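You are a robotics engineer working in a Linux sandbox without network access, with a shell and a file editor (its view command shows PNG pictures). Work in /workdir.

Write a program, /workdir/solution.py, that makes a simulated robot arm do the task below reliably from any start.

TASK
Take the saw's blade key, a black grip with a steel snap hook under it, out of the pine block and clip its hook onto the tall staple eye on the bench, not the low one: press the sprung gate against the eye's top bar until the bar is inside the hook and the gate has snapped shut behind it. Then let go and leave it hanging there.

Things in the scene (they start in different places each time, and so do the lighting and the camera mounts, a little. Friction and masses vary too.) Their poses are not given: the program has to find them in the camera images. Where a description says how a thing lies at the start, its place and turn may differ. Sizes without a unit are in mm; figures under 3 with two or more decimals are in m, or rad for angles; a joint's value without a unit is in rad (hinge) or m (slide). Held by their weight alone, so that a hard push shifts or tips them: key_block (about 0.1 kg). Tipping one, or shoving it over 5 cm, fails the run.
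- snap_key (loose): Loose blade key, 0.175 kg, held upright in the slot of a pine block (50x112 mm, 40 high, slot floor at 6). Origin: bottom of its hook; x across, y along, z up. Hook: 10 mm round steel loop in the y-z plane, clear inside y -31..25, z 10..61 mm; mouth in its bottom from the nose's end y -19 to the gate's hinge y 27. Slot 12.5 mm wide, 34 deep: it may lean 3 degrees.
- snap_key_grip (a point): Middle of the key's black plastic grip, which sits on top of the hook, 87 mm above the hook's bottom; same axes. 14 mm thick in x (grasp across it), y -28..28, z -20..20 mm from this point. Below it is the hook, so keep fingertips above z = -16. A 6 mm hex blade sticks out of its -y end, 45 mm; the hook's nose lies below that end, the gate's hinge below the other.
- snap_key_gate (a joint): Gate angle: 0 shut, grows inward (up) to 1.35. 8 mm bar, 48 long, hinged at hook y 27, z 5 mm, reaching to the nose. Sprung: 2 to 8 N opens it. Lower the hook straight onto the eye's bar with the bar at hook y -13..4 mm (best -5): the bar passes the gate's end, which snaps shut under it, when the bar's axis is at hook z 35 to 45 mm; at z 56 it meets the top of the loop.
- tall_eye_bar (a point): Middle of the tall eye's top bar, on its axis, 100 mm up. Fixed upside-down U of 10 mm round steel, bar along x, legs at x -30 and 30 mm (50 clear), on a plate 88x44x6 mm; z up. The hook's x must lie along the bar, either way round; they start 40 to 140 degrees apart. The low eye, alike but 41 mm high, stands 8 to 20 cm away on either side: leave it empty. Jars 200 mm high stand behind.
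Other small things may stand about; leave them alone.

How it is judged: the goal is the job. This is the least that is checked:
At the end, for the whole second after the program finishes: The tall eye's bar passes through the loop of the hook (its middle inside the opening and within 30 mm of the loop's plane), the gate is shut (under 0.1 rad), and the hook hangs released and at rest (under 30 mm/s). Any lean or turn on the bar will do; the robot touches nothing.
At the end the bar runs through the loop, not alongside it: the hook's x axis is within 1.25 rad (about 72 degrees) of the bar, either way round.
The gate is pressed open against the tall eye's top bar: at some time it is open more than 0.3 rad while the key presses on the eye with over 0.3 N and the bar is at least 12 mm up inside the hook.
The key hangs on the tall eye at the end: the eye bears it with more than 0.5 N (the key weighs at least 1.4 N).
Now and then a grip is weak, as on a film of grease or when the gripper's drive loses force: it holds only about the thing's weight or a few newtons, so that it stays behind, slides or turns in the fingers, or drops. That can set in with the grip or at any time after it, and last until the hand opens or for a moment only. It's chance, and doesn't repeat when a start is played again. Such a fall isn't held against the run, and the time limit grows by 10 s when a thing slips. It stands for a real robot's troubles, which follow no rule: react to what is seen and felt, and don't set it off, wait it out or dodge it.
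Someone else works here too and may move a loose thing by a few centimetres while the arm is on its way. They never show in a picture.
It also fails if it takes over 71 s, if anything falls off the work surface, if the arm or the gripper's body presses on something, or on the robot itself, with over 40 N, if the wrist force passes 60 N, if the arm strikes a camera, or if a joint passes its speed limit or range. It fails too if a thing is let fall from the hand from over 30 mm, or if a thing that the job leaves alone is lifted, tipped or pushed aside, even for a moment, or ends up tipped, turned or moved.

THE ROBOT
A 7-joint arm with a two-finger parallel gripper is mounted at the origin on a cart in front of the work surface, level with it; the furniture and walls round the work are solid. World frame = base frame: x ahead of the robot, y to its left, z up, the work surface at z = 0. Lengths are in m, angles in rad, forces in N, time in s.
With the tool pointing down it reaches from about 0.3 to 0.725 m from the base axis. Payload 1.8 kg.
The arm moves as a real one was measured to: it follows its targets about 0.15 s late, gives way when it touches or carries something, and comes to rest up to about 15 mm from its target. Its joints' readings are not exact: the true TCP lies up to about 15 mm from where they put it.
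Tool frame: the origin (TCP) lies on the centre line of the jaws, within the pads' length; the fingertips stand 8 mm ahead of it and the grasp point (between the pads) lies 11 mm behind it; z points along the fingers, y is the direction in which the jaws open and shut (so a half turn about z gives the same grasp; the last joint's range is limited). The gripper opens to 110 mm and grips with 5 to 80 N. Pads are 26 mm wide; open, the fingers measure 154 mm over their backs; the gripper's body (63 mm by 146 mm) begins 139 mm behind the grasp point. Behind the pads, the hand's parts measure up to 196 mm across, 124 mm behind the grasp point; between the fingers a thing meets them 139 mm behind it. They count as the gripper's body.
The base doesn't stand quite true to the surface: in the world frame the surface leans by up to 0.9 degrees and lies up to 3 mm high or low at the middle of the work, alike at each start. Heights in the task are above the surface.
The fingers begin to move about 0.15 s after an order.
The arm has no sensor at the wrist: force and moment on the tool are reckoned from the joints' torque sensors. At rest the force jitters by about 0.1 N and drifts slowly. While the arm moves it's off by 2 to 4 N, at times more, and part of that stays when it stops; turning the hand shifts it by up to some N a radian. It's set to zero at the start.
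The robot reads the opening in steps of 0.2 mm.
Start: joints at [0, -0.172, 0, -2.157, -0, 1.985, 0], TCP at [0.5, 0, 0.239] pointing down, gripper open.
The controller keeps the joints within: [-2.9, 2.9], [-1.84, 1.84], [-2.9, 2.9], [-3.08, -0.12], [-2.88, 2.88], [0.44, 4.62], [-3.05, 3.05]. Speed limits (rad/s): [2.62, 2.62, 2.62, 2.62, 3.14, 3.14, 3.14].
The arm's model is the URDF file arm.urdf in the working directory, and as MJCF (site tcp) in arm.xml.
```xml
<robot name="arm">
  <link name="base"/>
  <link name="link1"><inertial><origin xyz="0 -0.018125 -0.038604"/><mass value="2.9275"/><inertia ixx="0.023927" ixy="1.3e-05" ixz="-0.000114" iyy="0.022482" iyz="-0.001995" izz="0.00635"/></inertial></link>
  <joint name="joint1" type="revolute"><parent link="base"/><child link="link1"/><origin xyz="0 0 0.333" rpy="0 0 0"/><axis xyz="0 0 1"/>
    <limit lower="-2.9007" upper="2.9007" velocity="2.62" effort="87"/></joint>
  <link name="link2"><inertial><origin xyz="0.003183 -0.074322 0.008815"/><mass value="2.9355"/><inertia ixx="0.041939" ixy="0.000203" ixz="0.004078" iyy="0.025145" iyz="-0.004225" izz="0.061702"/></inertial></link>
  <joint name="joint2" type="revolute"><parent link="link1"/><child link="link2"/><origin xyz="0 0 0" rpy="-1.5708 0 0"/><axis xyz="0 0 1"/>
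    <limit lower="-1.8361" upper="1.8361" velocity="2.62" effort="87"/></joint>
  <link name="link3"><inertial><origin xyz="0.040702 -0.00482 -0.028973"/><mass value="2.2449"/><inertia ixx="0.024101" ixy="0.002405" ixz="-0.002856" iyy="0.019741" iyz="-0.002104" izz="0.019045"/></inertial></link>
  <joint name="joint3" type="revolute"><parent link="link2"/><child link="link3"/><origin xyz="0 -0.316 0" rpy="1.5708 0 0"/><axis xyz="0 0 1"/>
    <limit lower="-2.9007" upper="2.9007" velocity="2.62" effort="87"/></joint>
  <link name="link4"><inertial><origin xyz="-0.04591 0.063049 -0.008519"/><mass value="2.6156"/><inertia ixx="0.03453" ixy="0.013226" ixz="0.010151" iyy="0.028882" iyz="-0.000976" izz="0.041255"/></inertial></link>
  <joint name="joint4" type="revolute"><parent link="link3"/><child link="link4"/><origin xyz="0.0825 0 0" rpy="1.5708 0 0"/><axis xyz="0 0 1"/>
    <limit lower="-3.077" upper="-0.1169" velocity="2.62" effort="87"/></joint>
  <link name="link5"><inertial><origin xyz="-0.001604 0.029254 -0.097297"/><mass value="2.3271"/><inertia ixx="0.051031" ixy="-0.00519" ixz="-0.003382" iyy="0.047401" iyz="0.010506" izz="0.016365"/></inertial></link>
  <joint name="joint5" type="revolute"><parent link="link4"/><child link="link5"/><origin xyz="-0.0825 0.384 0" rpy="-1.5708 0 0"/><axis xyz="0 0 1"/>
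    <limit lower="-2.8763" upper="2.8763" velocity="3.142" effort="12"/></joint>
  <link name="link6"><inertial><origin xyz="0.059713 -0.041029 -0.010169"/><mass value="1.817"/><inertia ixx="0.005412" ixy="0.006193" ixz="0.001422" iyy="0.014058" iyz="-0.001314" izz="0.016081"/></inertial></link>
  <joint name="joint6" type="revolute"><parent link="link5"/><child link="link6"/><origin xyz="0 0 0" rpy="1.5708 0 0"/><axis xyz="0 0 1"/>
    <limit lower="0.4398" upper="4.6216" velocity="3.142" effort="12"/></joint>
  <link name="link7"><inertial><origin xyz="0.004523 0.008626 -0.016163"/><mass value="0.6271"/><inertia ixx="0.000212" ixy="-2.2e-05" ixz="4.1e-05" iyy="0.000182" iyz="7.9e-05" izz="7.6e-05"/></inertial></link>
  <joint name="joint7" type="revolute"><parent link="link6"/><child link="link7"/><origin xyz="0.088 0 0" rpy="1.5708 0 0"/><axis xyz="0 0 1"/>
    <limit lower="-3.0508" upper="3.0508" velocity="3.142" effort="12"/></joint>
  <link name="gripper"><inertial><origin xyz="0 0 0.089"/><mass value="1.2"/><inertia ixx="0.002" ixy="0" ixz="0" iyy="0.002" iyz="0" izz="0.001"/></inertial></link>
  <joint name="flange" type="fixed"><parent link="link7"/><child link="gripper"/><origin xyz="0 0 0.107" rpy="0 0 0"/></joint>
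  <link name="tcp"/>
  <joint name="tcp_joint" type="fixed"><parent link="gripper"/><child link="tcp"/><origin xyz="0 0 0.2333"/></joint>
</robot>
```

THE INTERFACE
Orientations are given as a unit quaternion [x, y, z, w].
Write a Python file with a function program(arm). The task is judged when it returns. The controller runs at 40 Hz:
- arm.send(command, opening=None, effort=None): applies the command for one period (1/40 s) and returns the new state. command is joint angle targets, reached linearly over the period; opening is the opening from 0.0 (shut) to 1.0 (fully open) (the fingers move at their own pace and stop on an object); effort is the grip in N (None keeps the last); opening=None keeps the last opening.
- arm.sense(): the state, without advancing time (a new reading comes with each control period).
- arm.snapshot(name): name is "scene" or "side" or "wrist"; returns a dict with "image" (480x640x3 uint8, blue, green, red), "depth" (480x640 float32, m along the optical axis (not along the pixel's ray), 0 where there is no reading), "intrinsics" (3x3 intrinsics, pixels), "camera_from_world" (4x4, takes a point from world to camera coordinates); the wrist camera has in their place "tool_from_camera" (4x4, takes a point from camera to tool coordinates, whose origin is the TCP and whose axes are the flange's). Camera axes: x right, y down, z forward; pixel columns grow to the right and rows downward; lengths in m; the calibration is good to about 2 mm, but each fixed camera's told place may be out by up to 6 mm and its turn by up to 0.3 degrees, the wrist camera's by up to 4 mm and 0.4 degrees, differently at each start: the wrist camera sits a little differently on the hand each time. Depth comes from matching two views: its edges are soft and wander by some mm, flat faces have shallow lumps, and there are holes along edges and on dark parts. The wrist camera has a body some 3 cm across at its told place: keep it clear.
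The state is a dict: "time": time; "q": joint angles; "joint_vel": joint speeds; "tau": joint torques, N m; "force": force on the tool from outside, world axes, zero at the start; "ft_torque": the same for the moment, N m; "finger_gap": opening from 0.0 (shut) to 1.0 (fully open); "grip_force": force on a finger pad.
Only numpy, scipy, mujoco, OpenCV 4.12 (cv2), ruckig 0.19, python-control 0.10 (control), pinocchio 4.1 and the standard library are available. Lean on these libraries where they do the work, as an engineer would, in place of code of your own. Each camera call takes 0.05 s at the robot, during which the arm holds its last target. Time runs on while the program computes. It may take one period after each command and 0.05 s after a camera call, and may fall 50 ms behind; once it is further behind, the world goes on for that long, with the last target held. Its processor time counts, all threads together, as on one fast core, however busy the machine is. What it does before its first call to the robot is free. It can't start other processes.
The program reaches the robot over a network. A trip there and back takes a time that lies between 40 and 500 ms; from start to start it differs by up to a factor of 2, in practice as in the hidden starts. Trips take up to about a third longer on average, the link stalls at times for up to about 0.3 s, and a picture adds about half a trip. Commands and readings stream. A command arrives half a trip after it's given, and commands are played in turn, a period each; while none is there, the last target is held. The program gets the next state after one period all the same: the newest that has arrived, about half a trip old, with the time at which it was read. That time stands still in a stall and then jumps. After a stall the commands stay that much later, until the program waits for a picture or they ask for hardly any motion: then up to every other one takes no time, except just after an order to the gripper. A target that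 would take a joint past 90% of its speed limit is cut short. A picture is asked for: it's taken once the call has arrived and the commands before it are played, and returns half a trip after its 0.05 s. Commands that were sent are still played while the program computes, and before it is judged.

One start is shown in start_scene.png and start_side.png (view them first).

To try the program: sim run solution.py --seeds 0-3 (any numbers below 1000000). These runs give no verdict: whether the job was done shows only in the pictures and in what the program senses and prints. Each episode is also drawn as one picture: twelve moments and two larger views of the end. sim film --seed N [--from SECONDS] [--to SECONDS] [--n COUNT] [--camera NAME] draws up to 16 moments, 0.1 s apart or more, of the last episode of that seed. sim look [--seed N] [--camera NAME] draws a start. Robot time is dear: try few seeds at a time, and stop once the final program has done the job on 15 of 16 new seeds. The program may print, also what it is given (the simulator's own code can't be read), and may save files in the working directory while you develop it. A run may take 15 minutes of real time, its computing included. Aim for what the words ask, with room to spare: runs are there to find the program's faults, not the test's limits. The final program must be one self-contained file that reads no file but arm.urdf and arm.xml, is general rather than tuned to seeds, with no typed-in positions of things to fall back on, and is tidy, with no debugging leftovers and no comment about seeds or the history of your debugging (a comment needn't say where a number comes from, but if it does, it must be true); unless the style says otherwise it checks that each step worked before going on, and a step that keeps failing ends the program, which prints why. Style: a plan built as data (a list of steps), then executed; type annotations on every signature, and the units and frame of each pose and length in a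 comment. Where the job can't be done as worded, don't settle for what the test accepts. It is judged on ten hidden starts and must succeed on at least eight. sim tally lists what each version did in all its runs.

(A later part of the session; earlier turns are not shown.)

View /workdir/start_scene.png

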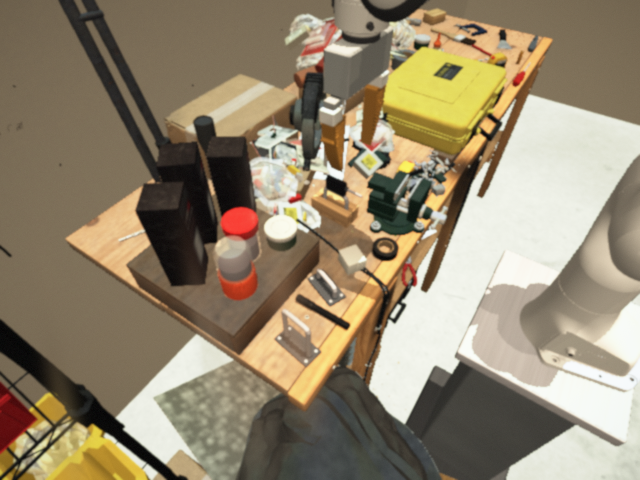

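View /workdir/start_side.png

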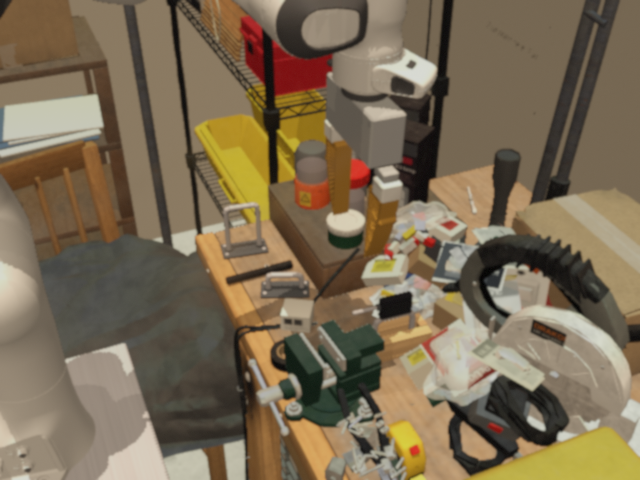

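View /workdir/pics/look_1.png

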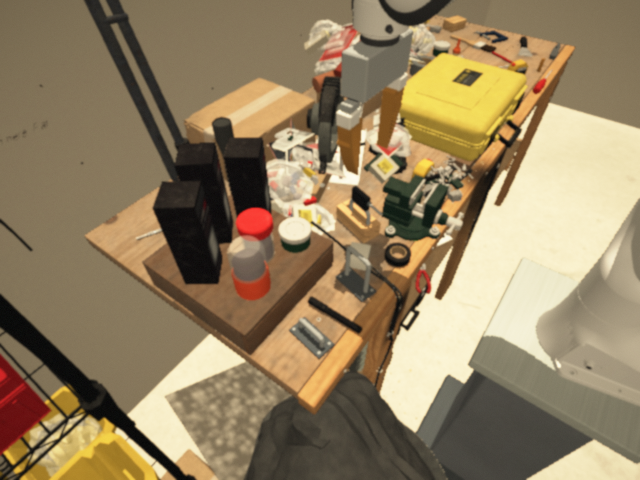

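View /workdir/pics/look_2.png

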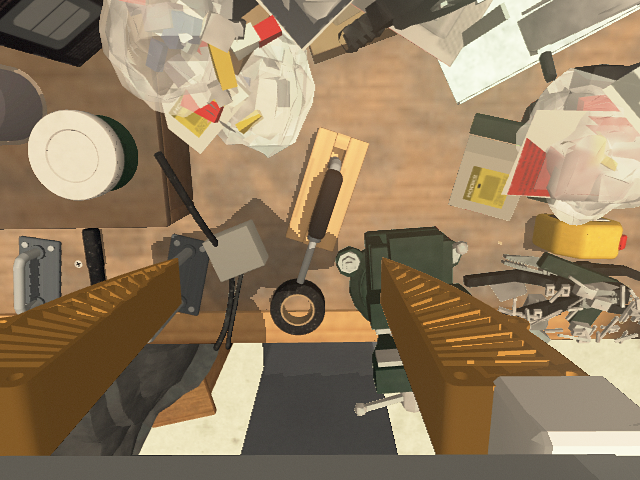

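```bash
cd /workdir; mkdir -p dev data; cat > dev/grab0.py <<'E'
import numpy as np, pickle, time, os
def program(arm):
    s=arm.sense(); print(s)
    d={'s':s}
    for n in ('scene','side','wrist'):
        d[n]=arm.snapshot(n); print(n,arm.sense()['time'])
    for k,v in d['wrist'].items():
        if k not in('image','depth'): print(k,v)
    for n in ('scene','side'):
        print(d[n]['intrinsics'], np.linalg.inv(d[n]['camera_from_world']))
    i=len([f for f in os.listdir('/workdir/data') if f.startswith('g0_')])
    pickle.dump(d,open('/workdir/data/g0_%d_%d.pkl'%(i,os.getpid()),'wb'))
E
time sim run dev/grab0.py --seeds 0-5; ls data; python -c "import matplotlib; print(matplotlib.__version__)"
```

```text
seed 0: ran (2.45 s)
  peaks (forces smoothed over 0.04 s; joint_speed as a share of its limit): {'wrist_N': 0.04, 'joint_speed': 0.0}
  printed:
    {'time': 0.0, 'q': array([-2.40586080e-06, -1.72315324e-01,  4.54315702e-06, -2.15889763e+00,
           -9.82566839e-08,  1.98533075e+00,  4.50894400e-06]), 'joint_vel': array([-0.00286984, -0.00144751, -0.00238959,  0.00023454,  0.00132168,
            0.00451747,  0.00036394]), 'tau': array([ -0.29081952, -27.16448677,  -0.4378265 ,  25.47212488,
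             0.73105179,   2.73459854,   0.10031678]), 'force': array([0., 0., 0.]), 'ft_torque': array([-0.00372524, -0.00240962, -0.00560334]), 'grip_force': 0.0, 'finger_gap': 0.9999457013574662}
    scene 0.2833
    side 0.6667
    wrist 1.0417
    intrinsics [[421.84399045   0.         321.63578581]
     [  0.         421.84399045 235.45702559]
     [  0.           0.           1.        ]]
    tool_from_camera [[-2.84728460e-04 -9.75146064e-01 -2.21562798e-01  7.34843343e-02]
     [ 9.99999009e-01 -5.83141531e-04  1.28144252e-03  2.01162632e-02]
     [-1.37879610e-03 -2.21562214e-01  9.75145263e-01 -2.12588556e-01]
     [ 0.00000000e+00  0.00000000e+00  0.00000000e+00  1.00000000e+00]]
    [[398.71119676   0.         320.02354964]
     [  0.         398.71119676 244.89584036]
     [  0.           0.           1.        ]] [[-0.84621629 -0.38757149  0.36565875  0.16474095]
     [-0.53236916  0.64379798 -0.54964283  0.58162846]
     [-0.02238447 -0.65978216 -0.75112345  0.71367459]
     [ 0.          0.          0.          1.        ]]
    [[770.50856683   0.         320.15623241]
     [  0.         770.50856683 247.24258152]
     [  0.           0.           1.        ]] [[ 0.90119986 -0.27631241  0.33390159  0.04639675]
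     [-0.43281723 -0.53370616  0.72651702 -0.82454719]
     [-0.02254034 -0.79925539 -0.60056869  0.87599153]
     [ 0.          0.          0.          1.        ]]
seed 1: ran (2.06 s)
  peaks (forces smoothed over 0.04 s; joint_speed as a share of its limit): {'wrist_N': 0.04, 'joint_speed': 0.0}
  printed:
    {'time': 0.0, 'q': array([ 4.86103201e-07, -1.72312674e-01,  5.10056263e-07, -2.15890051e+00,
            7.18687605e-07,  1.98533840e+00, -1.20723404e-06]), 'joint_vel': array([-0.00244633, -0.00037194,  0.00313592,  0.00274   ,  0.00168523,
            0.00231912,  0.00119368]), 'tau': array([ -0.28213114, -27.09983699,  -0.40674698,  25.54908323,
             0.78864101,   2.75942859,   0.09930454]), 'force': array([0., 0., 0.]), 'ft_torque': array([ 0.00552944, -0.0126511 ,  0.00374296]), 'grip_force': 0.0, 'finger_gap': 0.9999457013574662}
    scene 0.1833
    side 0.425
    wrist 0.6917
    intrinsics [[421.84399045   0.         321.63578581]
     [  0.         421.84399045 235.45702559]
     [  0.           0.           1.        ]]
    tool_from_camera [[-2.84728460e-04 -9.75146064e-01 -2.21562798e-01  7.34846269e-02]
     [ 9.99999009e-01 -5.83141531e-04  1.28144252e-03  2.01133787e-02]
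     [-1.37879610e-03 -2.21562214e-01  9.75145263e-01 -2.12588674e-01]
     [ 0.00000000e+00  0.00000000e+00  0.00000000e+00  1.00000000e+00]]
    [[398.71119676   0.         320.02354964]
     [  0.         398.71119676 244.89584036]
     [  0.           0.           1.        ]] [[-0.8086054  -0.43705012  0.39388387  0.18091018]
     [-0.58826812  0.61183859 -0.52876664  0.5999898 ]
     [-0.00989583 -0.65927288 -0.75183864  0.71651151]
     [ 0.          0.          0.          1.        ]]
    [[770.50856683   0.         320.15623241]
     [  0.         770.50856683 247.24258152]
     [  0.           0.           1.        ]] [[ 0.90828021 -0.27017578  0.31942465  0.06396326]
     [-0.41820777 -0.56559144  0.71078027 -0.81975381]
     [-0.01137177 -0.77917352 -0.62670512  0.89924779]
     [ 0.          0.          0.          1.        ]]
seed 2: ran (2.13 s)
  peaks (forces smoothed over 0.04 s; joint_speed as a share of its limit): {'wrist_N': 0.04, 'joint_speed': 0.0}
  printed:
    {'time': 0.0, 'q': array([ 4.37868156e-06, -1.72312575e-01,  2.37005049e-06, -2.15889790e+00,
           -2.42769983e-06,  1.98534072e+00,  7.20086907e-07]), 'joint_vel': array([ 0.0018317 ,  0.00078359,  0.00174457, -0.00187685,  0.00132771,
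            0.00084137,  0.00029843]), 'tau': array([ -0.29198583, -27.15917816,  -0.50337121,  25.47141971,
             0.74876329,   2.73898623,   0.03038781]), 'force': array([0., 0., 0.]), 'ft_torque': array([ 0.00139257,  0.00726513, -0.00395686]), 'grip_force': 0.0, 'finger_gap': 0.9999457013574662}
    scene 0.2
    side 0.4833
    wrist 0.7583
    intrinsics [[421.84399045   0.         321.63578581]
     [  0.         421.84399045 235.45702559]
     [  0.           0.           1.        ]]
    tool_from_camera [[-2.84728460e-04 -9.75146064e-01 -2.21562798e-01  7.34832760e-02]
     [ 9.99999009e-01 -5.83141531e-04  1.28144252e-03  2.01088108e-02]
     [-1.37879610e-03 -2.21562214e-01  9.75145263e-01 -2.12588179e-01]
     [ 0.00000000e+00  0.00000000e+00  0.00000000e+00  1.00000000e+00]]
    [[398.71119676   0.         320.02354964]
     [  0.         398.71119676 244.89584036]
     [  0.           0.           1.        ]] [[-0.81961417 -0.4292918   0.3793958   0.16007015]
     [-0.57289388  0.61992736 -0.53617411  0.58125519]
     [-0.00502269 -0.65680942 -0.75403989  0.72226071]
     [ 0.          0.          0.          1.        ]]
    [[770.50856683   0.         320.15623241]
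     [  0.         770.50856683 247.24258152]
     [  0.           0.           1.        ]] [[ 0.90852066 -0.26074519  0.32649985  0.06904569]
     [-0.41747378 -0.53374324  0.73541403 -0.82476437]
     [-0.01748859 -0.80444397 -0.59377104  0.89429538]
     [ 0.          0.          0.          1.        ]]
seed 3: ran (2.23 s)
  peaks (forces smoothed over 0.04 s; joint_speed as a share of its limit): {'wrist_N': 0.04, 'joint_speed': 0.0}
  printed:
    {'time': 0.0, 'q': array([ 1.57382171e-06, -1.72313096e-01, -5.18425928e-07, -2.15889823e+00,
            4.61096431e-06,  1.98533688e+00,  1.63200544e-06]), 'joint_vel': array([ 3.19948733e-04,  1.35517926e-03, -5.62578201e-04, -1.20253744e-03,
           -7.54232329e-05, -1.64140205e-03, -7.92513872e-05]), 'tau': array([ -0.22634943, -27.13157047,  -0.46961827,  25.4123781 ,
             0.74708252,   2.77651059,   0.11279723]), 'force': array([0., 0., 0.]), 'ft_torque': array([-0.00368008, -0.00511598, -0.00782322]), 'grip_force': 0.0, 'finger_gap': 0.9999457013574662}
    scene 0.225
    side 0.525
    wrist 0.8417
    intrinsics [[421.84399045   0.         321.63578581]
     [  0.         421.84399045 235.45702559]
     [  0.           0.           1.        ]]
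    tool_from_camera [[-2.84728460e-04 -9.75146064e-01 -2.21562798e-01  7.34847309e-02]
     [ 9.99999009e-01 -5.83141531e-04  1.28144252e-03  2.01140499e-02]
     [-1.37879610e-03 -2.21562214e-01  9.75145263e-01 -2.12588712e-01]
     [ 0.00000000e+00  0.00000000e+00  0.00000000e+00  1.00000000e+00]]
    [[398.71119676   0.         320.02354964]
     [  0.         398.71119676 244.89584036]
     [  0.           0.           1.        ]] [[-0.8063886  -0.45191601  0.38145688  0.1696202 ]
     [-0.59130907  0.60572767 -0.53239795  0.59289449]
     [ 0.00954017 -0.65487855 -0.75567392  0.72663069]
     [ 0.          0.          0.          1.        ]]
    [[770.50856683   0.         320.15623241]
     [  0.         770.50856683 247.24258152]
     [  0.           0.           1.        ]] [[ 0.91345456 -0.2301578   0.33560119  0.04600056]
     [-0.40635054 -0.56028321  0.72177695 -0.82719275]
     [ 0.02190912 -0.79568217 -0.605318    0.89095538]
     [ 0.          0.          0.          1.        ]]
seed 4: ran (2.07 s)
  peaks (forces smoothed over 0.04 s; joint_speed as a share of its limit): {'wrist_N': 0.04, 'joint_speed': 0.0}
  printed:
    {'time': 0.0, 'q': array([ 1.16763893e-06, -1.72312552e-01,  1.55340919e-06, -2.15889591e+00,
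            1.32195002e-06,  1.98533668e+00, -4.64371999e-06]), 'joint_vel': array([-8.11038572e-04, -1.53415862e-03, -1.32063791e-03,  9.17573505e-04,
            1.03534106e-03, -4.59372627e-04, -8.67604996e-05]), 'tau': array([-2.68785125e-01, -2.72114995e+01, -4.93243400e-01,  2.54832757e+01,
            7.17672523e-01,  2.82409637e+00,  1.47264013e-02]), 'force': array([0., 0., 0.]), 'ft_torque': array([ 0.01453098, -0.01043676,  0.01560461]), 'grip_force': 0.0, 'finger_gap': 0.9999457013574662}
    scene 0.1833
    side 0.45
    wrist 0.7083
    intrinsics [[421.84399045   0.         321.63578581]
     [  0.         421.84399045 235.45702559]
     [  0.           0.           1.        ]]
    tool_from_camera [[-2.84728460e-04 -9.75146064e-01 -2.21562798e-01  7.34848291e-02]
     [ 9.99999009e-01 -5.83141531e-04  1.28144252e-03  2.01136751e-02]
     [-1.37879610e-03 -2.21562214e-01  9.75145263e-01 -2.12588751e-01]
     [ 0.00000000e+00  0.00000000e+00  0.00000000e+00  1.00000000e+00]]
    [[398.71119676   0.         320.02354964]
     [  0.         398.71119676 244.89584036]
     [  0.           0.           1.        ]] [[-8.22278457e-01 -4.30359491e-01  3.72355809e-01  1.76100526e-01]
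     [-5.69085134e-01  6.21256026e-01 -5.38686421e-01  6.03605863e-01]
     [ 5.00523801e-04 -6.54852394e-01 -7.55756635e-01  7.38194833e-01]
     [ 0.00000000e+00  0.00000000e+00  0.00000000e+00  1.00000000e+00]]
    [[770.50856683   0.         320.15623241]
     [  0.         770.50856683 247.24258152]
     [  0.           0.           1.        ]] [[ 0.90784236 -0.24541509  0.33999071  0.05298001]
     [-0.41909154 -0.5573321   0.71675882 -0.81848822]
     [ 0.01358431 -0.79319125 -0.60882108  0.89981324]
     [ 0.          0.          0.          1.        ]]
seed 5: ran (2.07 s)
  peaks (forces smoothed over 0.04 s; joint_speed as a share of its limit): {'wrist_N': 0.04, 'joint_speed': 0.0}
  printed:
    {'time': 0.0, 'q': array([ 1.79168856e-06, -1.72315619e-01,  8.01436068e-07, -2.15890264e+00,
            1.87132461e-06,  1.98533305e+00, -5.51963138e-06]), 'joint_vel': array([-0.0013942 , -0.0028153 ,  0.00088966,  0.00018939,  0.00120117,
           -0.00353195, -0.00176591]), 'tau': array([ -0.24181986, -27.22720188,  -0.43399084,  25.38262018,
             0.70600631,   2.72293056,   0.12669938]), 'force': array([0., 0., 0.]), 'ft_torque': array([-0.00122803,  0.00328706,  0.00526919]), 'grip_force': 0.0, 'finger_gap': 0.9999457013574662}
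    scene 0.1833
    side 0.4333
    wrist 0.7
    intrinsics [[421.84399045   0.         321.63578581]
     [  0.         421.84399045 235.45702559]
     [  0.           0.           1.        ]]
    tool_from_camera [[-2.84728460e-04 -9.75146064e-01 -2.21562798e-01  7.34832233e-02]
     [ 9.99999009e-01 -5.83141531e-04  1.28144252e-03  2.01106256e-02]
     [-1.37879610e-03 -2.21562214e-01  9.75145263e-01 -2.12588144e-01]
     [ 0.00000000e+00  0.00000000e+00  0.00000000e+00  1.00000000e+00]]
    [[398.71119676   0.         320.02354964]
     [  0.         398.71119676 244.89584036]
     [  0.           0.           1.        ]] [[-0.80973029 -0.4187787   0.41104898  0.17164276]
     [-0.58664476  0.59394606 -0.55052338  0.6092764 ]
     [-0.01359346 -0.68691519 -0.72661045  0.71518224]
     [ 0.          0.          0.          1.        ]]
    [[770.50856683   0.         320.15623241]
     [  0.         770.50856683 247.24258152]
     [  0.           0.           1.        ]] [[ 0.91814839 -0.25135519  0.3063072   0.07492872]
     [-0.39575861 -0.54376628  0.74006307 -0.82982698]
     [-0.01945917 -0.80071143 -0.59873412  0.885049  ]
     [ 0.          0.          0.          1.        ]]
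6 run
g0_0_1020.pkl
g0_1_1025.pkl
g0_2_1021.pkl
g0_3_1023.pkl
g0_4_1055.pkl
g0_5_1052.pkl
3.11.2

real	0m25.768s
user	0m0.040s
sys	0m0.004s
```

```bash
cd /workdir; cat > dev/util.py <<'E'
import numpy as np, pickle, glob, cv2, mujoco
M=mujoco.MjModel.from_xml_path('/workdir/arm.xml'); D=mujoco.MjData(M)
def fk(q):
    D.qpos[:]=q; mujoco.mj_kinematics(M,D); T=np.eye(4); T[:3,:3]=D.site_xmat[0].reshape(3,3); T[:3,3]=D.site_xpos[0]; return T
def cloud(sn,T):
    K=sn['intrinsics']; d=sn['depth']; v,u=np.mgrid[:480,:640]
    P=np.stack([(u-K[0,2])/K[0,0]*d,(v-K[1,2])/K[1,1]*d,d],-1)
    return P@T[:3,:3].T+T[:3,3], d>0
def camT(d,n):
    return fk(d['s']['q'])@d[n]['tool_from_camera'] if n=='wrist' else np.linalg.inv(d[n]['camera_from_world'])
E
cat > dev/v0.py <<'E'
from util import *
import matplotlib; matplotlib.use('Agg'); import matplotlib.pyplot as plt
fs=sorted(glob.glob('../data/g0_*'))
d=pickle.load(open(fs[0],'rb'))
print(fk(d['s']['q']))
fig,ax=plt.subplots(3,2,figsize=(16,18))
for i,n in enumerate(('scene','side','wrist')):
    P,m=cloud(d[n],camT(d,n)); ax[i,0].imshow(d[n]['image'][...,::-1]); ax[i,1].imshow(np.where(m,P[...,2],np.nan),vmin=-.02,vmax=.2,cmap='turbo')
plt.tight_layout();plt.savefig('../pics/a.png',dpi=100)
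fig,ax=plt.subplots(6,3,figsize=(18,18))
for j,f in enumerate(fs):
  d=pickle.load(open(f,'rb'))
  for i,n in enumerate(('scene','side','wrist')):
    P,m=cloud(d[n],camT(d,n)); P=P[m]; P=P[(P[:,2]<.21)&(P[:,2]>-.03)]; P=P[np.argsort(P[:,2])]
    ax[j,i].scatter(-P[:,1],P[:,0],c=P[:,2],s=2,vmin=-.02,vmax=.15,cmap='turbo'); ax[j,i].set_xlim(-.45,.2); ax[j,i].set_ylim(.35,.68); ax[j,i].set_aspect(1)
plt.tight_layout();plt.savefig('../pics/b.png',dpi=100)
E
cd dev; python v0.py
```

View /workdir/pics/a.png

View /workdir/pics/b.png

```text
[[ 9.99999219e-01  3.16058609e-06 -1.24943617e-03  4.99276173e-01]
 [ 3.17034062e-06 -1.00000000e+00  7.80516502e-06  5.22116374e-06]
 [-1.24943615e-03 -7.80912006e-06 -9.99999219e-01  2.38423900e-01]
 [ 0.00000000e+00  0.00000000e+00  0.00000000e+00  1.00000000e+00]]
```

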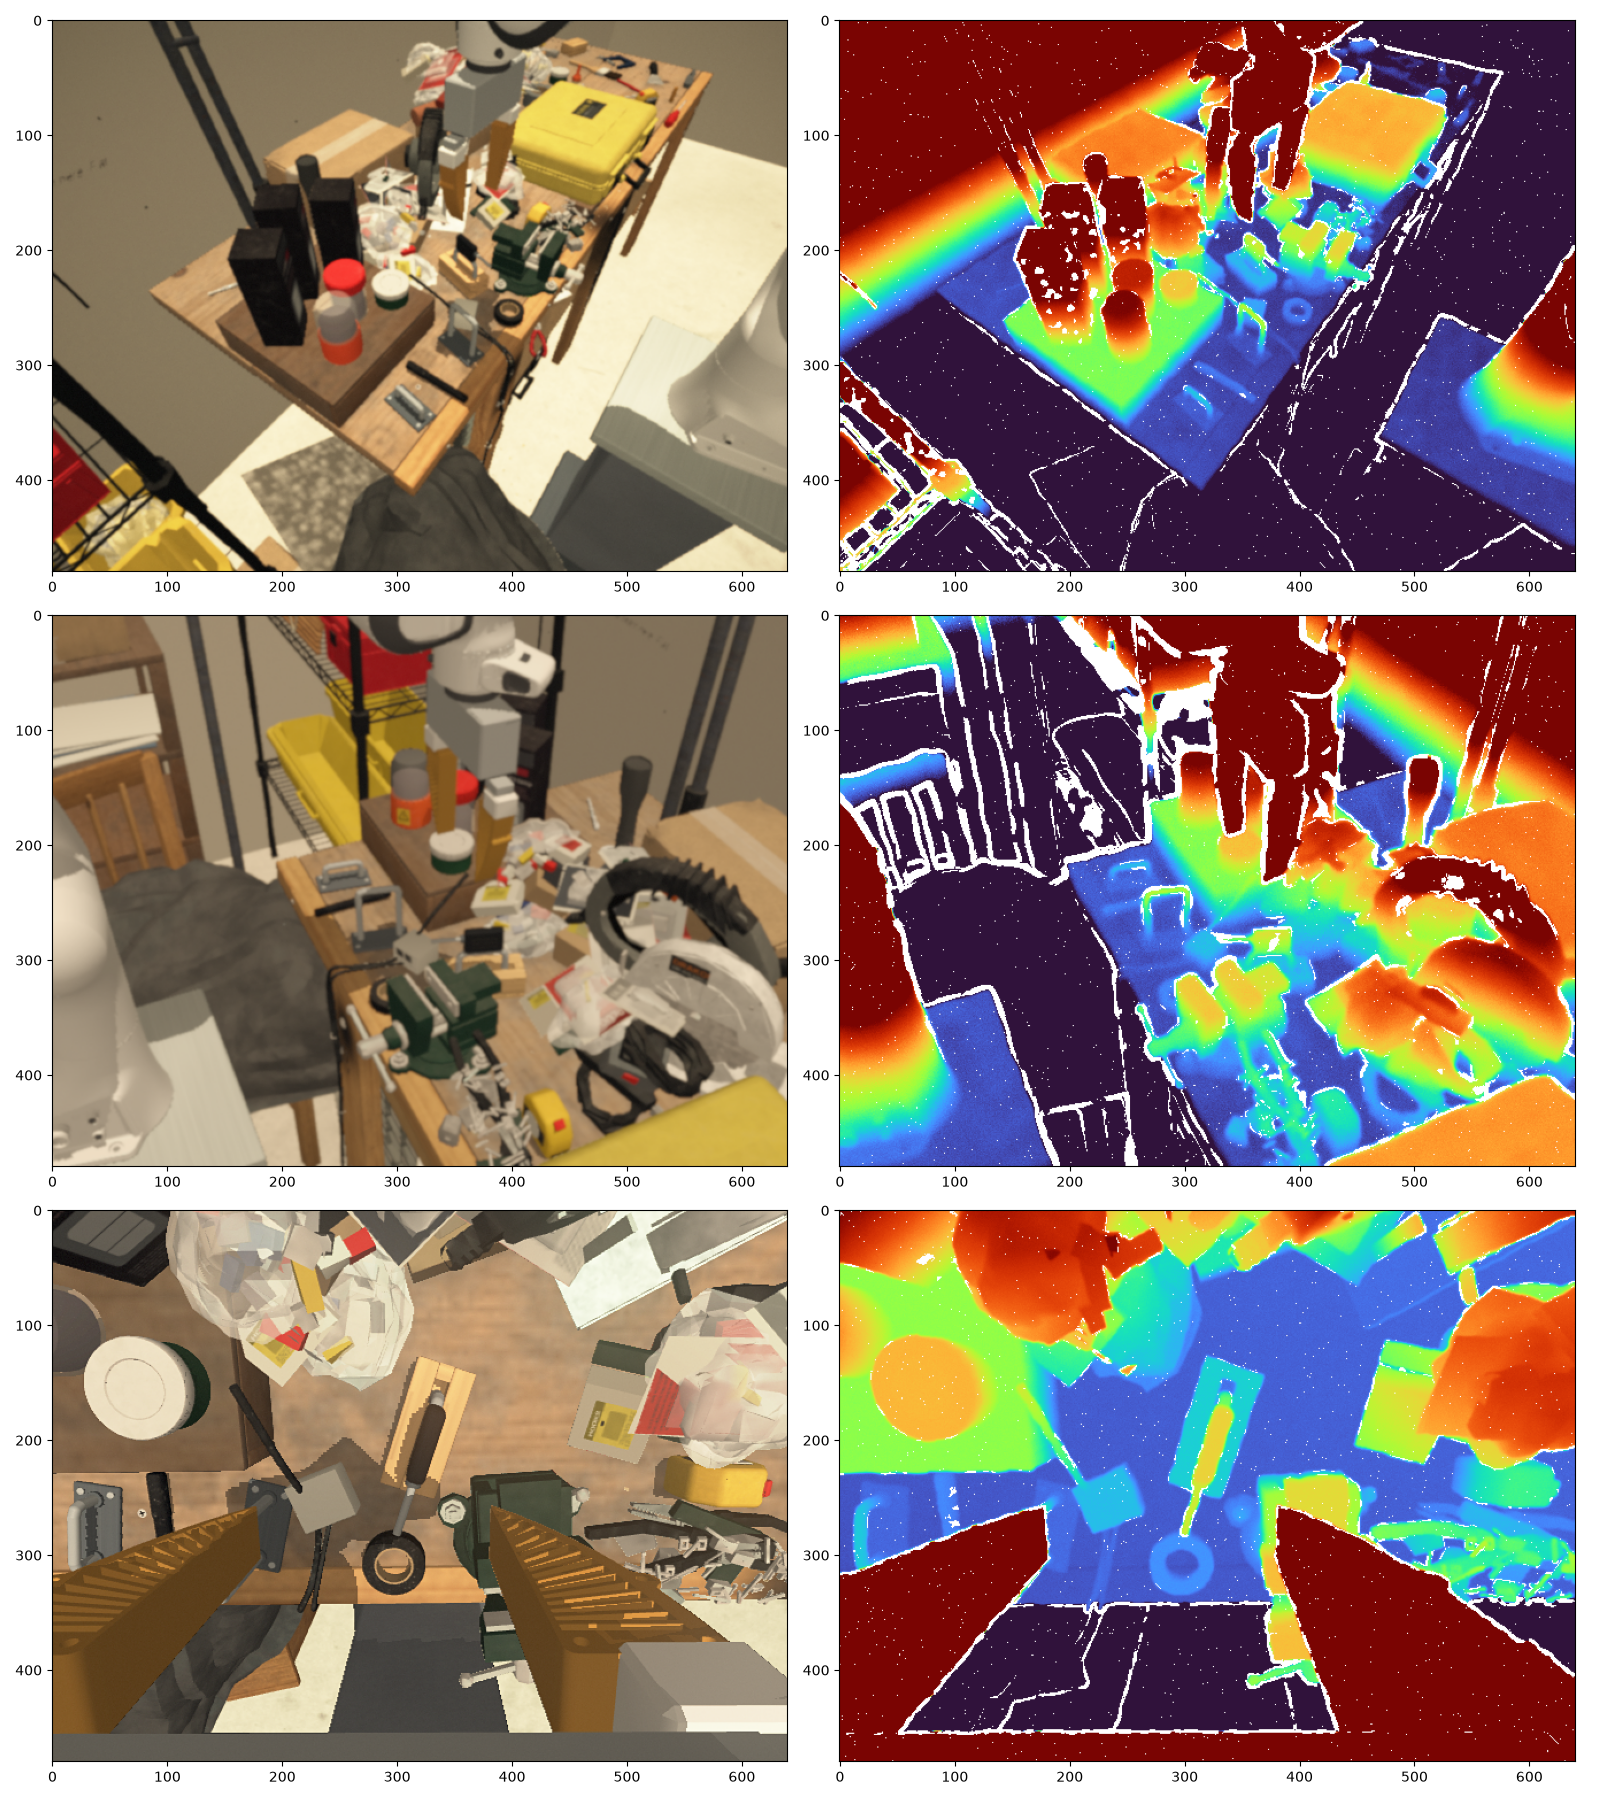

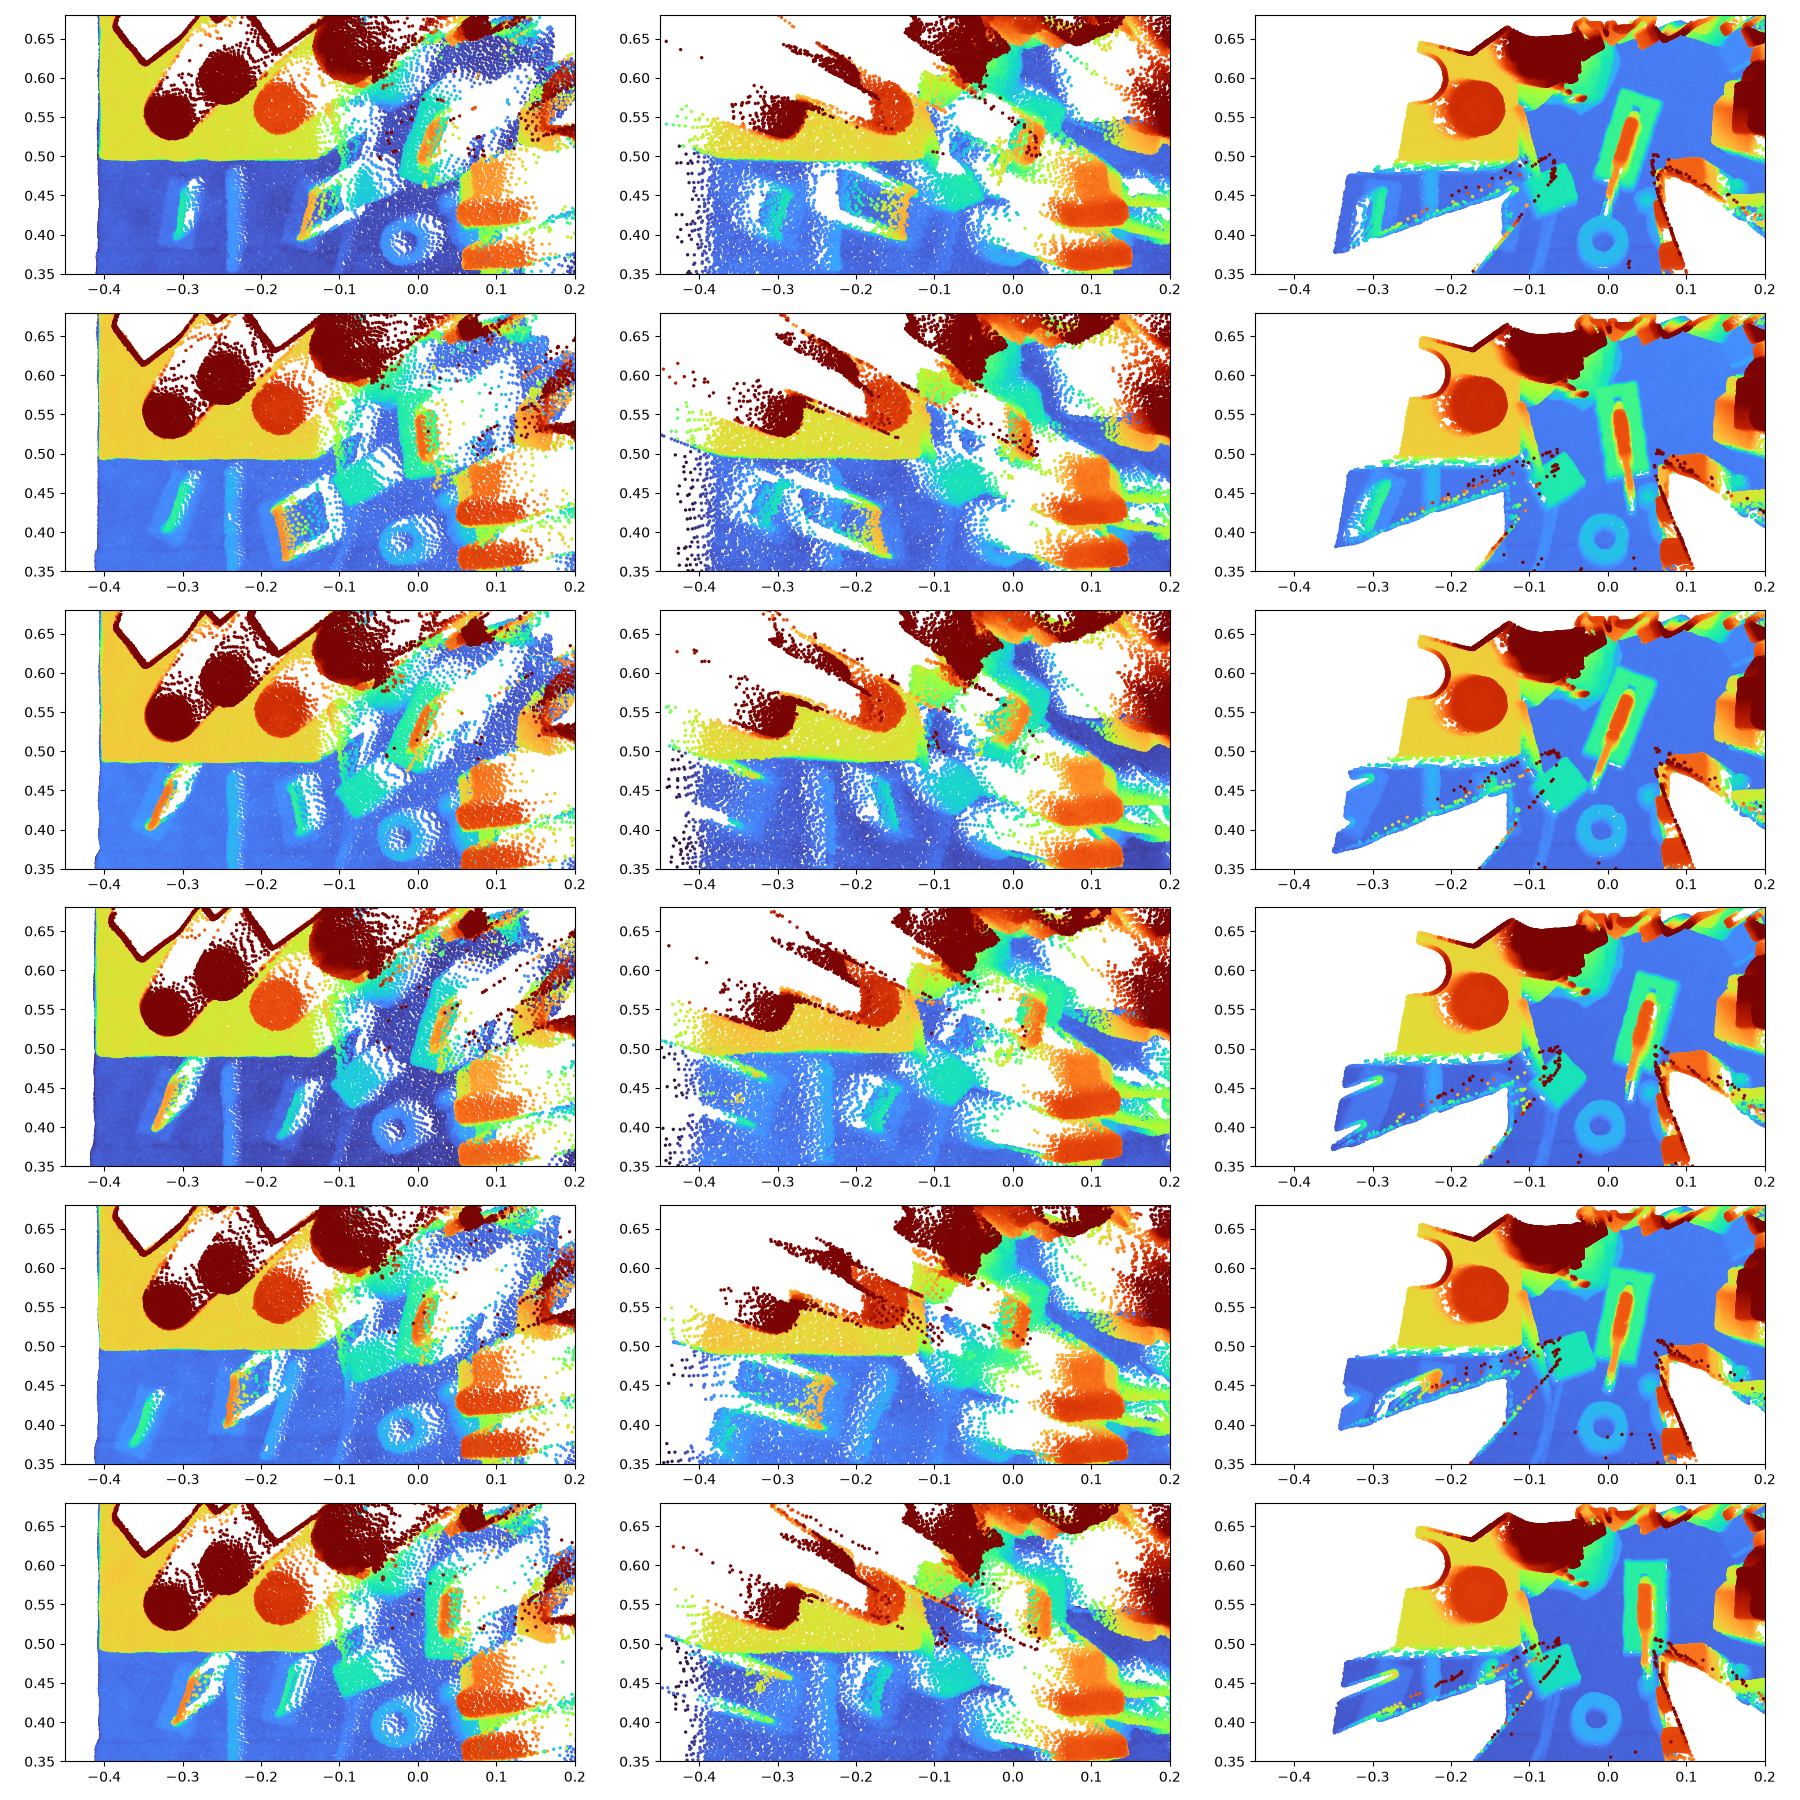

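```bash
cd /workdir; cat > dev/ex1.py <<'E'
import numpy as np, pickle, os, cv2, mujoco
from scipy.spatial.transform import Rotation as Rot
M=mujoco.MjModel.from_xml_path('arm.xml'); D=mujoco.MjData(M)
def fk(q):
    D.qpos[:]=q; mujoco.mj_kinematics(M,D); T=np.eye(4); T[:3,:3]=D.site_xmat[0].reshape(3,3); T[:3,3]=D.site_xpos[0]; return T
def ik(T,q):
    q=q.copy(); J=np.zeros((6,7))
    for i in range(6):
        C=fk(q); mujoco.mj_comPos(M,D); mujoco.mj_jacSite(M,D,J[:3],J[3:],0)
        e=np.r_[T[:3,3]-C[:3,3],Rot.from_matrix(T[:3,:3]@C[:3,:3].T).as_rotvec()]
        A=np.vstack([J,[0,0,1,0,0,0,0]]); q+=np.linalg.solve(A,np.r_[e,-q[2]])
        if np.abs(e).max()<1e-5: break
    return q
def down(p,yaw):
    T=np.eye(4); T[:3,:3]=Rot.from_euler('z',yaw).as_matrix()@np.diag([1,-1,-1.]); T[:3,3]=p; return T
def cloud(sn,T):
    K=sn['intrinsics']; d=sn['depth']; v,u=np.mgrid[:480,:640]
    P=np.stack([(u-K[0,2])/K[0,0]*d,(v-K[1,2])/K[1,1]*d,d],-1)
    return (P@T[:3,:3].T+T[:3,3])[d>0]
def program(arm):
    log=[]; pics={}
    S={'q':arm.sense()['q'].copy(),'b':np.zeros(7)}
    def send(o=None,e=None):
        s=arm.send(S['q']+S['b'],o,e); log.append((S['q'].copy(),S['b'].copy(),s)); return s
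    def hold(t,o=None,e=None):
        for i in range(int(t*40)): send(o,e)
    def move(T,dur,lin=False):
        A=fk(S['q']); rv=Rot.from_matrix(T[:3,:3]@A[:3,:3].T).as_rotvec(); n=int(dur*40)
        for i in range(1,n+1):
            u=i/n; u=u if lin else u**3*(10-15*u+6*u*u); C=np.eye(4); C[:3,:3]=Rot.from_rotvec(rv*u).as_matrix()@A[:3,:3]; C[:3,3]=A[:3,3]+u*(T[:3,3]-A[:3,3])
            S['q']=ik(C,S['q']); send()
    def settle():
        hold(.7)
        for k in range(3):
            s=arm.sense(); e=S['q']-s['q']; print(' err',np.round((fk(s['q'])-fk(S['q']))[:3,3]*1e3,1),np.round(e*1e3,1),np.round(s['force'],1))
            if k<2: S['b']=S['b']+e; hold(.7)
    def snap(name,cams=('wrist',)):
        d={n:arm.snapshot(n) for n in cams}; send(); d['s']=arm.sense(); pics[name]=d
        return cloud(d['wrist'],fk(d['s']['q'])@d['wrist']['tool_from_camera'])
    def line(P):
        c=P.mean(0); v=np.linalg.svd(P[:,:2]-c[:2],full_matrices=False)[2][0]; v*=np.sign(v[0]); t=(P[:,:2]-c[:2])@v
        return c,v,np.percentile(t,[1,99])
    def key(P):
        P=P[(abs(P[:,0]-.53)<.07)&(abs(P[:,1]+.02)<.03)&(P[:,2]<.13)]; top=np.percentile(P[:,2],99); P=P[P[:,2]>top-.005]
        c,v,t=line(P); print('key',c,v,t,top); return np.r_[c[:2]+v*t.mean(),top],np.arctan2(v[1],v[0])
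    def eye(P):
        P=P[(abs(P[:,0]-.42)<.055)&(abs(P[:,1]-.15)<.04)&(P[:,2]<.13)&(P[:,2]>.08)]; top=np.percentile(P[:,2],95); P=P[P[:,2]>top-.005]
        c,v,t=line(P); print('eye',c,v,t,top); return np.r_[c[:2]+v*t.mean(),top],np.arctan2(v[1],v[0])
    ALL=('wrist','scene','side')
    k,ky=key(snap('start',ALL))
    move(down([.42,.15,.25],0),1.5); settle(); e,ey=eye(snap('eye0'))
    move(down([e[0],e[1],.22],ey+np.pi/2),2); settle(); e,ey=eye(snap('eye1'))
    hold(.1,.5)
    move(down(k+[0,0,.05],ky),2); settle(); k,ky=key(snap('key1'))
    move(down(k+[0,0,-.026],ky),1.5); settle(); snap('key2',ALL)
    hold(1.5,0,40); snap('key3'); print(arm.sense())
    move(down(k+[0,0,.11],ky),2); settle(); snap('lift',ALL)
    yaw=ey+np.pi/2; off=.005*np.array([np.cos(yaw),np.sin(yaw),0])
    move(down(e+off+[0,0,.081+.02],yaw),2.5); settle(); snap('above',ALL)
    move(down(e+off+[0,0,.081-.061],yaw),6,True); hold(1); snap('in',ALL)
    move(down(e+off+[0,0,.081-.015],yaw),3,True); hold(1); snap('tug',ALL)
    move(down(e+off+[0,0,.081-.063],yaw),3,True); hold(1); snap('in2',ALL)
    hold(1.5,.4); snap('rel',ALL)
    move(down(e+off+[0,0,.12],yaw),1.5); hold(.5)
    for i in range(4): snap('end%d'%i,ALL if i==0 else ('wrist',))
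    pickle.dump((log,pics),open('/workdir/data/ex1.pkl','wb'))
E
time sim run dev/ex1.py --seeds 1; ls pics
```

```text
seed 1: stopped at 53.68 s: the program stopped with an error, or used up its computing time (53.68 s, 0.28 s of it while the program computed)
  peaks (forces smoothed over 0.04 s; joint_speed as a share of its limit): {'wrist_N': 4.47, 'joint_speed': 0.39}
  printed:
    Traceback (most recent call last):
      File "/workdir/dev/ex1.py", line 66, in program
        pickle.dump((log,pics),open('/workdir/data/ex1.pkl','wb'))
        ~~~~~~~~~~~^^^^^^^^^^^^^^^^^^^^^^^^^^^^^^^^^^^^^^^^^^^^^^^
    OSError: [Errno 27] File too large
    key [ 0.52165898 -0.02298202  0.11574   ] [ 0.95194264 -0.30627637] [-0.02731188  0.0253831 ] 0.11712693474182932
     err [ 6.4  0.6 -3.3] [ 15.5 -18.3 -13.5  -7.8  -0.  -13.4  14.9] [ 0.1  2.  -1.4]
     err [-0.3 -0.8  0.3] [ 4.5  1.6 -3.6  0.5 -0.   1.5  1. ] [ 0.9  2.7 -1.2]
     err [-0.7 -0.3  0.1] [ 0.   1.6  0.   1.  -0.   1.5 -0.2] [ 0.3  2.8 -1.3]
    eye [0.43194657 0.13501818 0.10832099] [ 0.96709194 -0.25442717] [-0.03083939  0.02794182] 0.1098916857998255
     err [-12.5   1.2   4.1] [-28.2  19.7  19.7   3.5  -0.   35.8 -35.9] [2.9 6.3 1.1]
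     err [-0.1 -0.7 -2.1] [-13.3  -1.   16.7   4.6  -0.   -5.5   1.6] [3.2 4.9 2.4]
     err [ 0.6  0.4 -1.2] [-1.5 -1.   1.3  2.7 -0.  -5.7  1.6] [2.3 5.1 1.7]
    eye [0.42930751 0.13286205 0.10786547] [ 0.97335339 -0.22931022] [-0.02940755  0.02920471] 0.10957029779186202
     err [-1.5 -0.9  0.6] [ 1.5  9.   0.4 10.2 -0.  -5.9 31.8] [ 0.1 -0.5 -0.5]
     err [ 0.8 -0.  -0.1] [ 1.5  1.4 -1.5  3.  -0.  -5.9  0.4] [-0.8 -0.5  0.9]
     err [ 1.1 -0.1  0.1] [ 1.5  1.1 -1.5  2.3 -0.  -5.9 -0.5] [-0.9 -0.4  1. ]
    key [ 0.52225003 -0.02279917  0.11524364] [ 0.95242306 -0.30477912] [-0.02843646  0.0249488 ] 0.1165482268794149
     err [ 0.8 -0.4  0.7] [  2.3 -10.1  -1.5 -18.6  -0.   20.4  -1.3] [-1.1 -0.3 -0. ]
     err [ 1.6 -0.3 -2.1] [  2.3 -10.1  -1.7  -7.7  -0.    0.6  -1.3] [-1.4 -0.4  0.4]
     err [ 1.7 -0.2 -2.1] [  2.3 -10.1  -2.   -7.7  -0.    0.3  -1.3] [-1.6 -0.4  0.4]
    {'time': 19.8083, 'q': array([-4.50833354e-02,  7.41929223e-02,  2.28919868e-03, -2.28146404e+00,
           -2.91453162e-06,  2.35315293e+00,  2.68248344e-01]), 'joint_vel': array([-2.61779809e-03,  2.00326414e-04, -9.24603680e-04,  2.93281564e-03,
           -2.89709240e-04, -5.92630232e-04, -2.09915917e-05]), 'tau': array([ -0.07362005, -34.70355871,   0.97901707,  22.86067937,
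             0.42314337,   3.79265281,   0.08489917]), 'force': array([-1.62996823, -0.54423543,  0.41550245]), 'ft_torque': array([ 0.01332779, -0.01812505, -0.13534726]), 'grip_force': 39.99994098208845, 'finger_gap': 0.1078552036199095}
     err [ 9.  -0.3 -6. ] [  2.3  -1.5  -2.5  21.9  -0.  -55.1  -1.3] [-0.4  0.8 -1.9]
     err [-0.2  0.1  1.1] [ 2.3  1.8 -2.5 -0.6 -0.   1.8 -1.3] [ 0.2  2.2 -0.5]
     err [-0.3  0.1  1. ] [ 2.3  1.8 -2.5 -0.6 -0.   2.  -1.3] [ 0.3  2.1 -0.5]
     err [-6.3 -3.2  1.3] [ 19.5 -17.6 -19.  -29.3  -0.   52.5 -24. ] [ 2.1  4.4 -2.9]
     err [-0.4 -0.2  0.2] [ 7.4  1.1 -8.4  0.4 -0.   1.2 -0.7] [ 2.2  3.6 -2.3]
     err [-0.1 -0.   0. ] [-0.   1.3  0.   1.4 -0.  -1.1  0.8] [ 2.5  4.3 -2.6]
seed 1 drawn, picture: /workdir/pics/film_7_1.png
1 run
a.png
b.png
film_7_1.png
look_1.png
look_2.png

real	2m17.931s
user	0m0.049s
sys	0m0.015s
```

View /workdir/pics/film_7_1.png

```bash
cd /workdir; ls -la data; python - <<'E'
import pickle,pickletools
u=pickle._Unpickler(open('data/ex1.pkl','rb'))
try: u.load()
except Exception as e: print(repr(e))
st=u.metastack+[u.stack]
print([[type(x) for x in s][:8] for s in st])
log=st[0][0]; print(len(log))
pics={}
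for s in st[1:2]:
    for a,b in zip(s[::2],s[1::2]):
        if isinstance(b,dict) and 's' in b: pics[a]=b
print(pics.keys()); pickle.dump((log,pics),open('data/ex1b.pkl','wb'))
E
```

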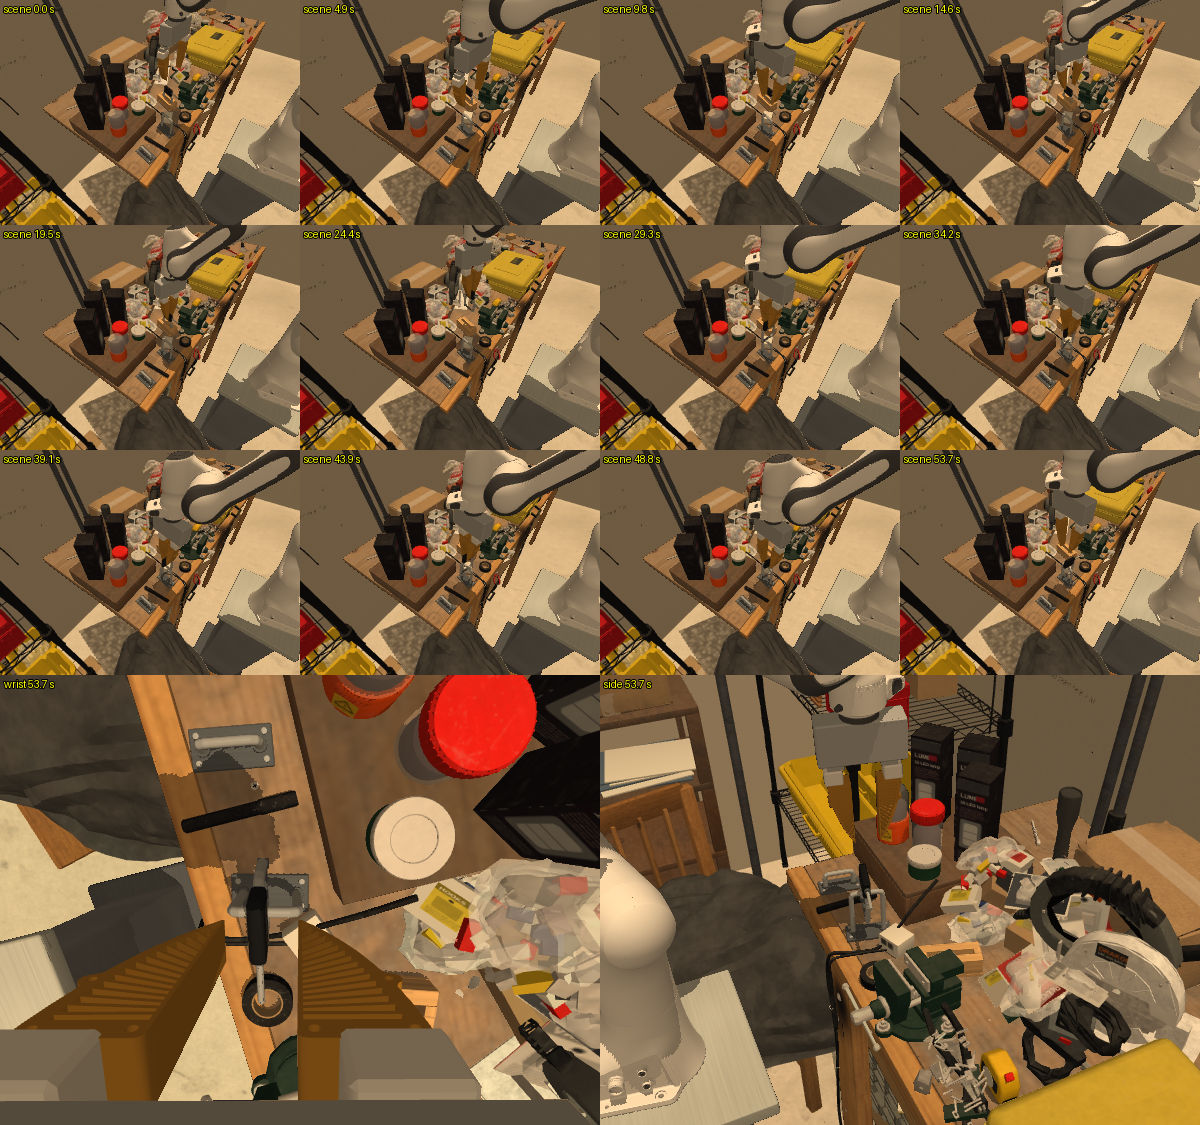

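```text
total 103368
drwxr-xr-x 2 agent agent     4096 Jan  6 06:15 .
drwxr-xr-x 7 agent agent     4096 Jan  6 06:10 ..
-rw-r--r-- 1 agent agent 67108864 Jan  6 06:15 ex1.pkl
-rw-r--r-- 1 agent agent  6453059 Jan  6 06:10 g0_0_1020.pkl
-rw-r--r-- 1 agent agent  6453059 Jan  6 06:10 g0_1_1025.pkl
-rw-r--r-- 1 agent agent  6453059 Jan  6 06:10 g0_2_1021.pkl
-rw-r--r-- 1 agent agent  6453059 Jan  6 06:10 g0_3_1023.pkl
-rw-r--r-- 1 agent agent  6453059 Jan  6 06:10 g0_4_1055.pkl
-rw-r--r-- 1 agent agent  6453059 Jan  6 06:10 g0_5_1052.pkl
EOFError()
[[<class 'list'>, <class 'dict'>], [<class 'str'>, <class 'dict'>, <class 'str'>, <class 'dict'>, <class 'str'>, <class 'dict'>, <class 'str'>, <class 'dict'>], [<class 'str'>, <class 'dict'>, <class 'str'>, <class 'dict'>, <class 'str'>, <class 'dict'>], [<class 'str'>, <class 'numpy.ndarray'>, <class 'str'>, <class 'numpy.ndarray'>], [<class 'int'>, <class 'tuple'>, <class 'numpy.dtypes.Float32DType'>, <class 'bool'>, <class 'bytes'>]]
1784
dict_keys(['start', 'eye0', 'eye1', 'key1', 'key2', 'key3', 'lift', 'above', 'in', 'tug', 'in2', 'rel'])
```

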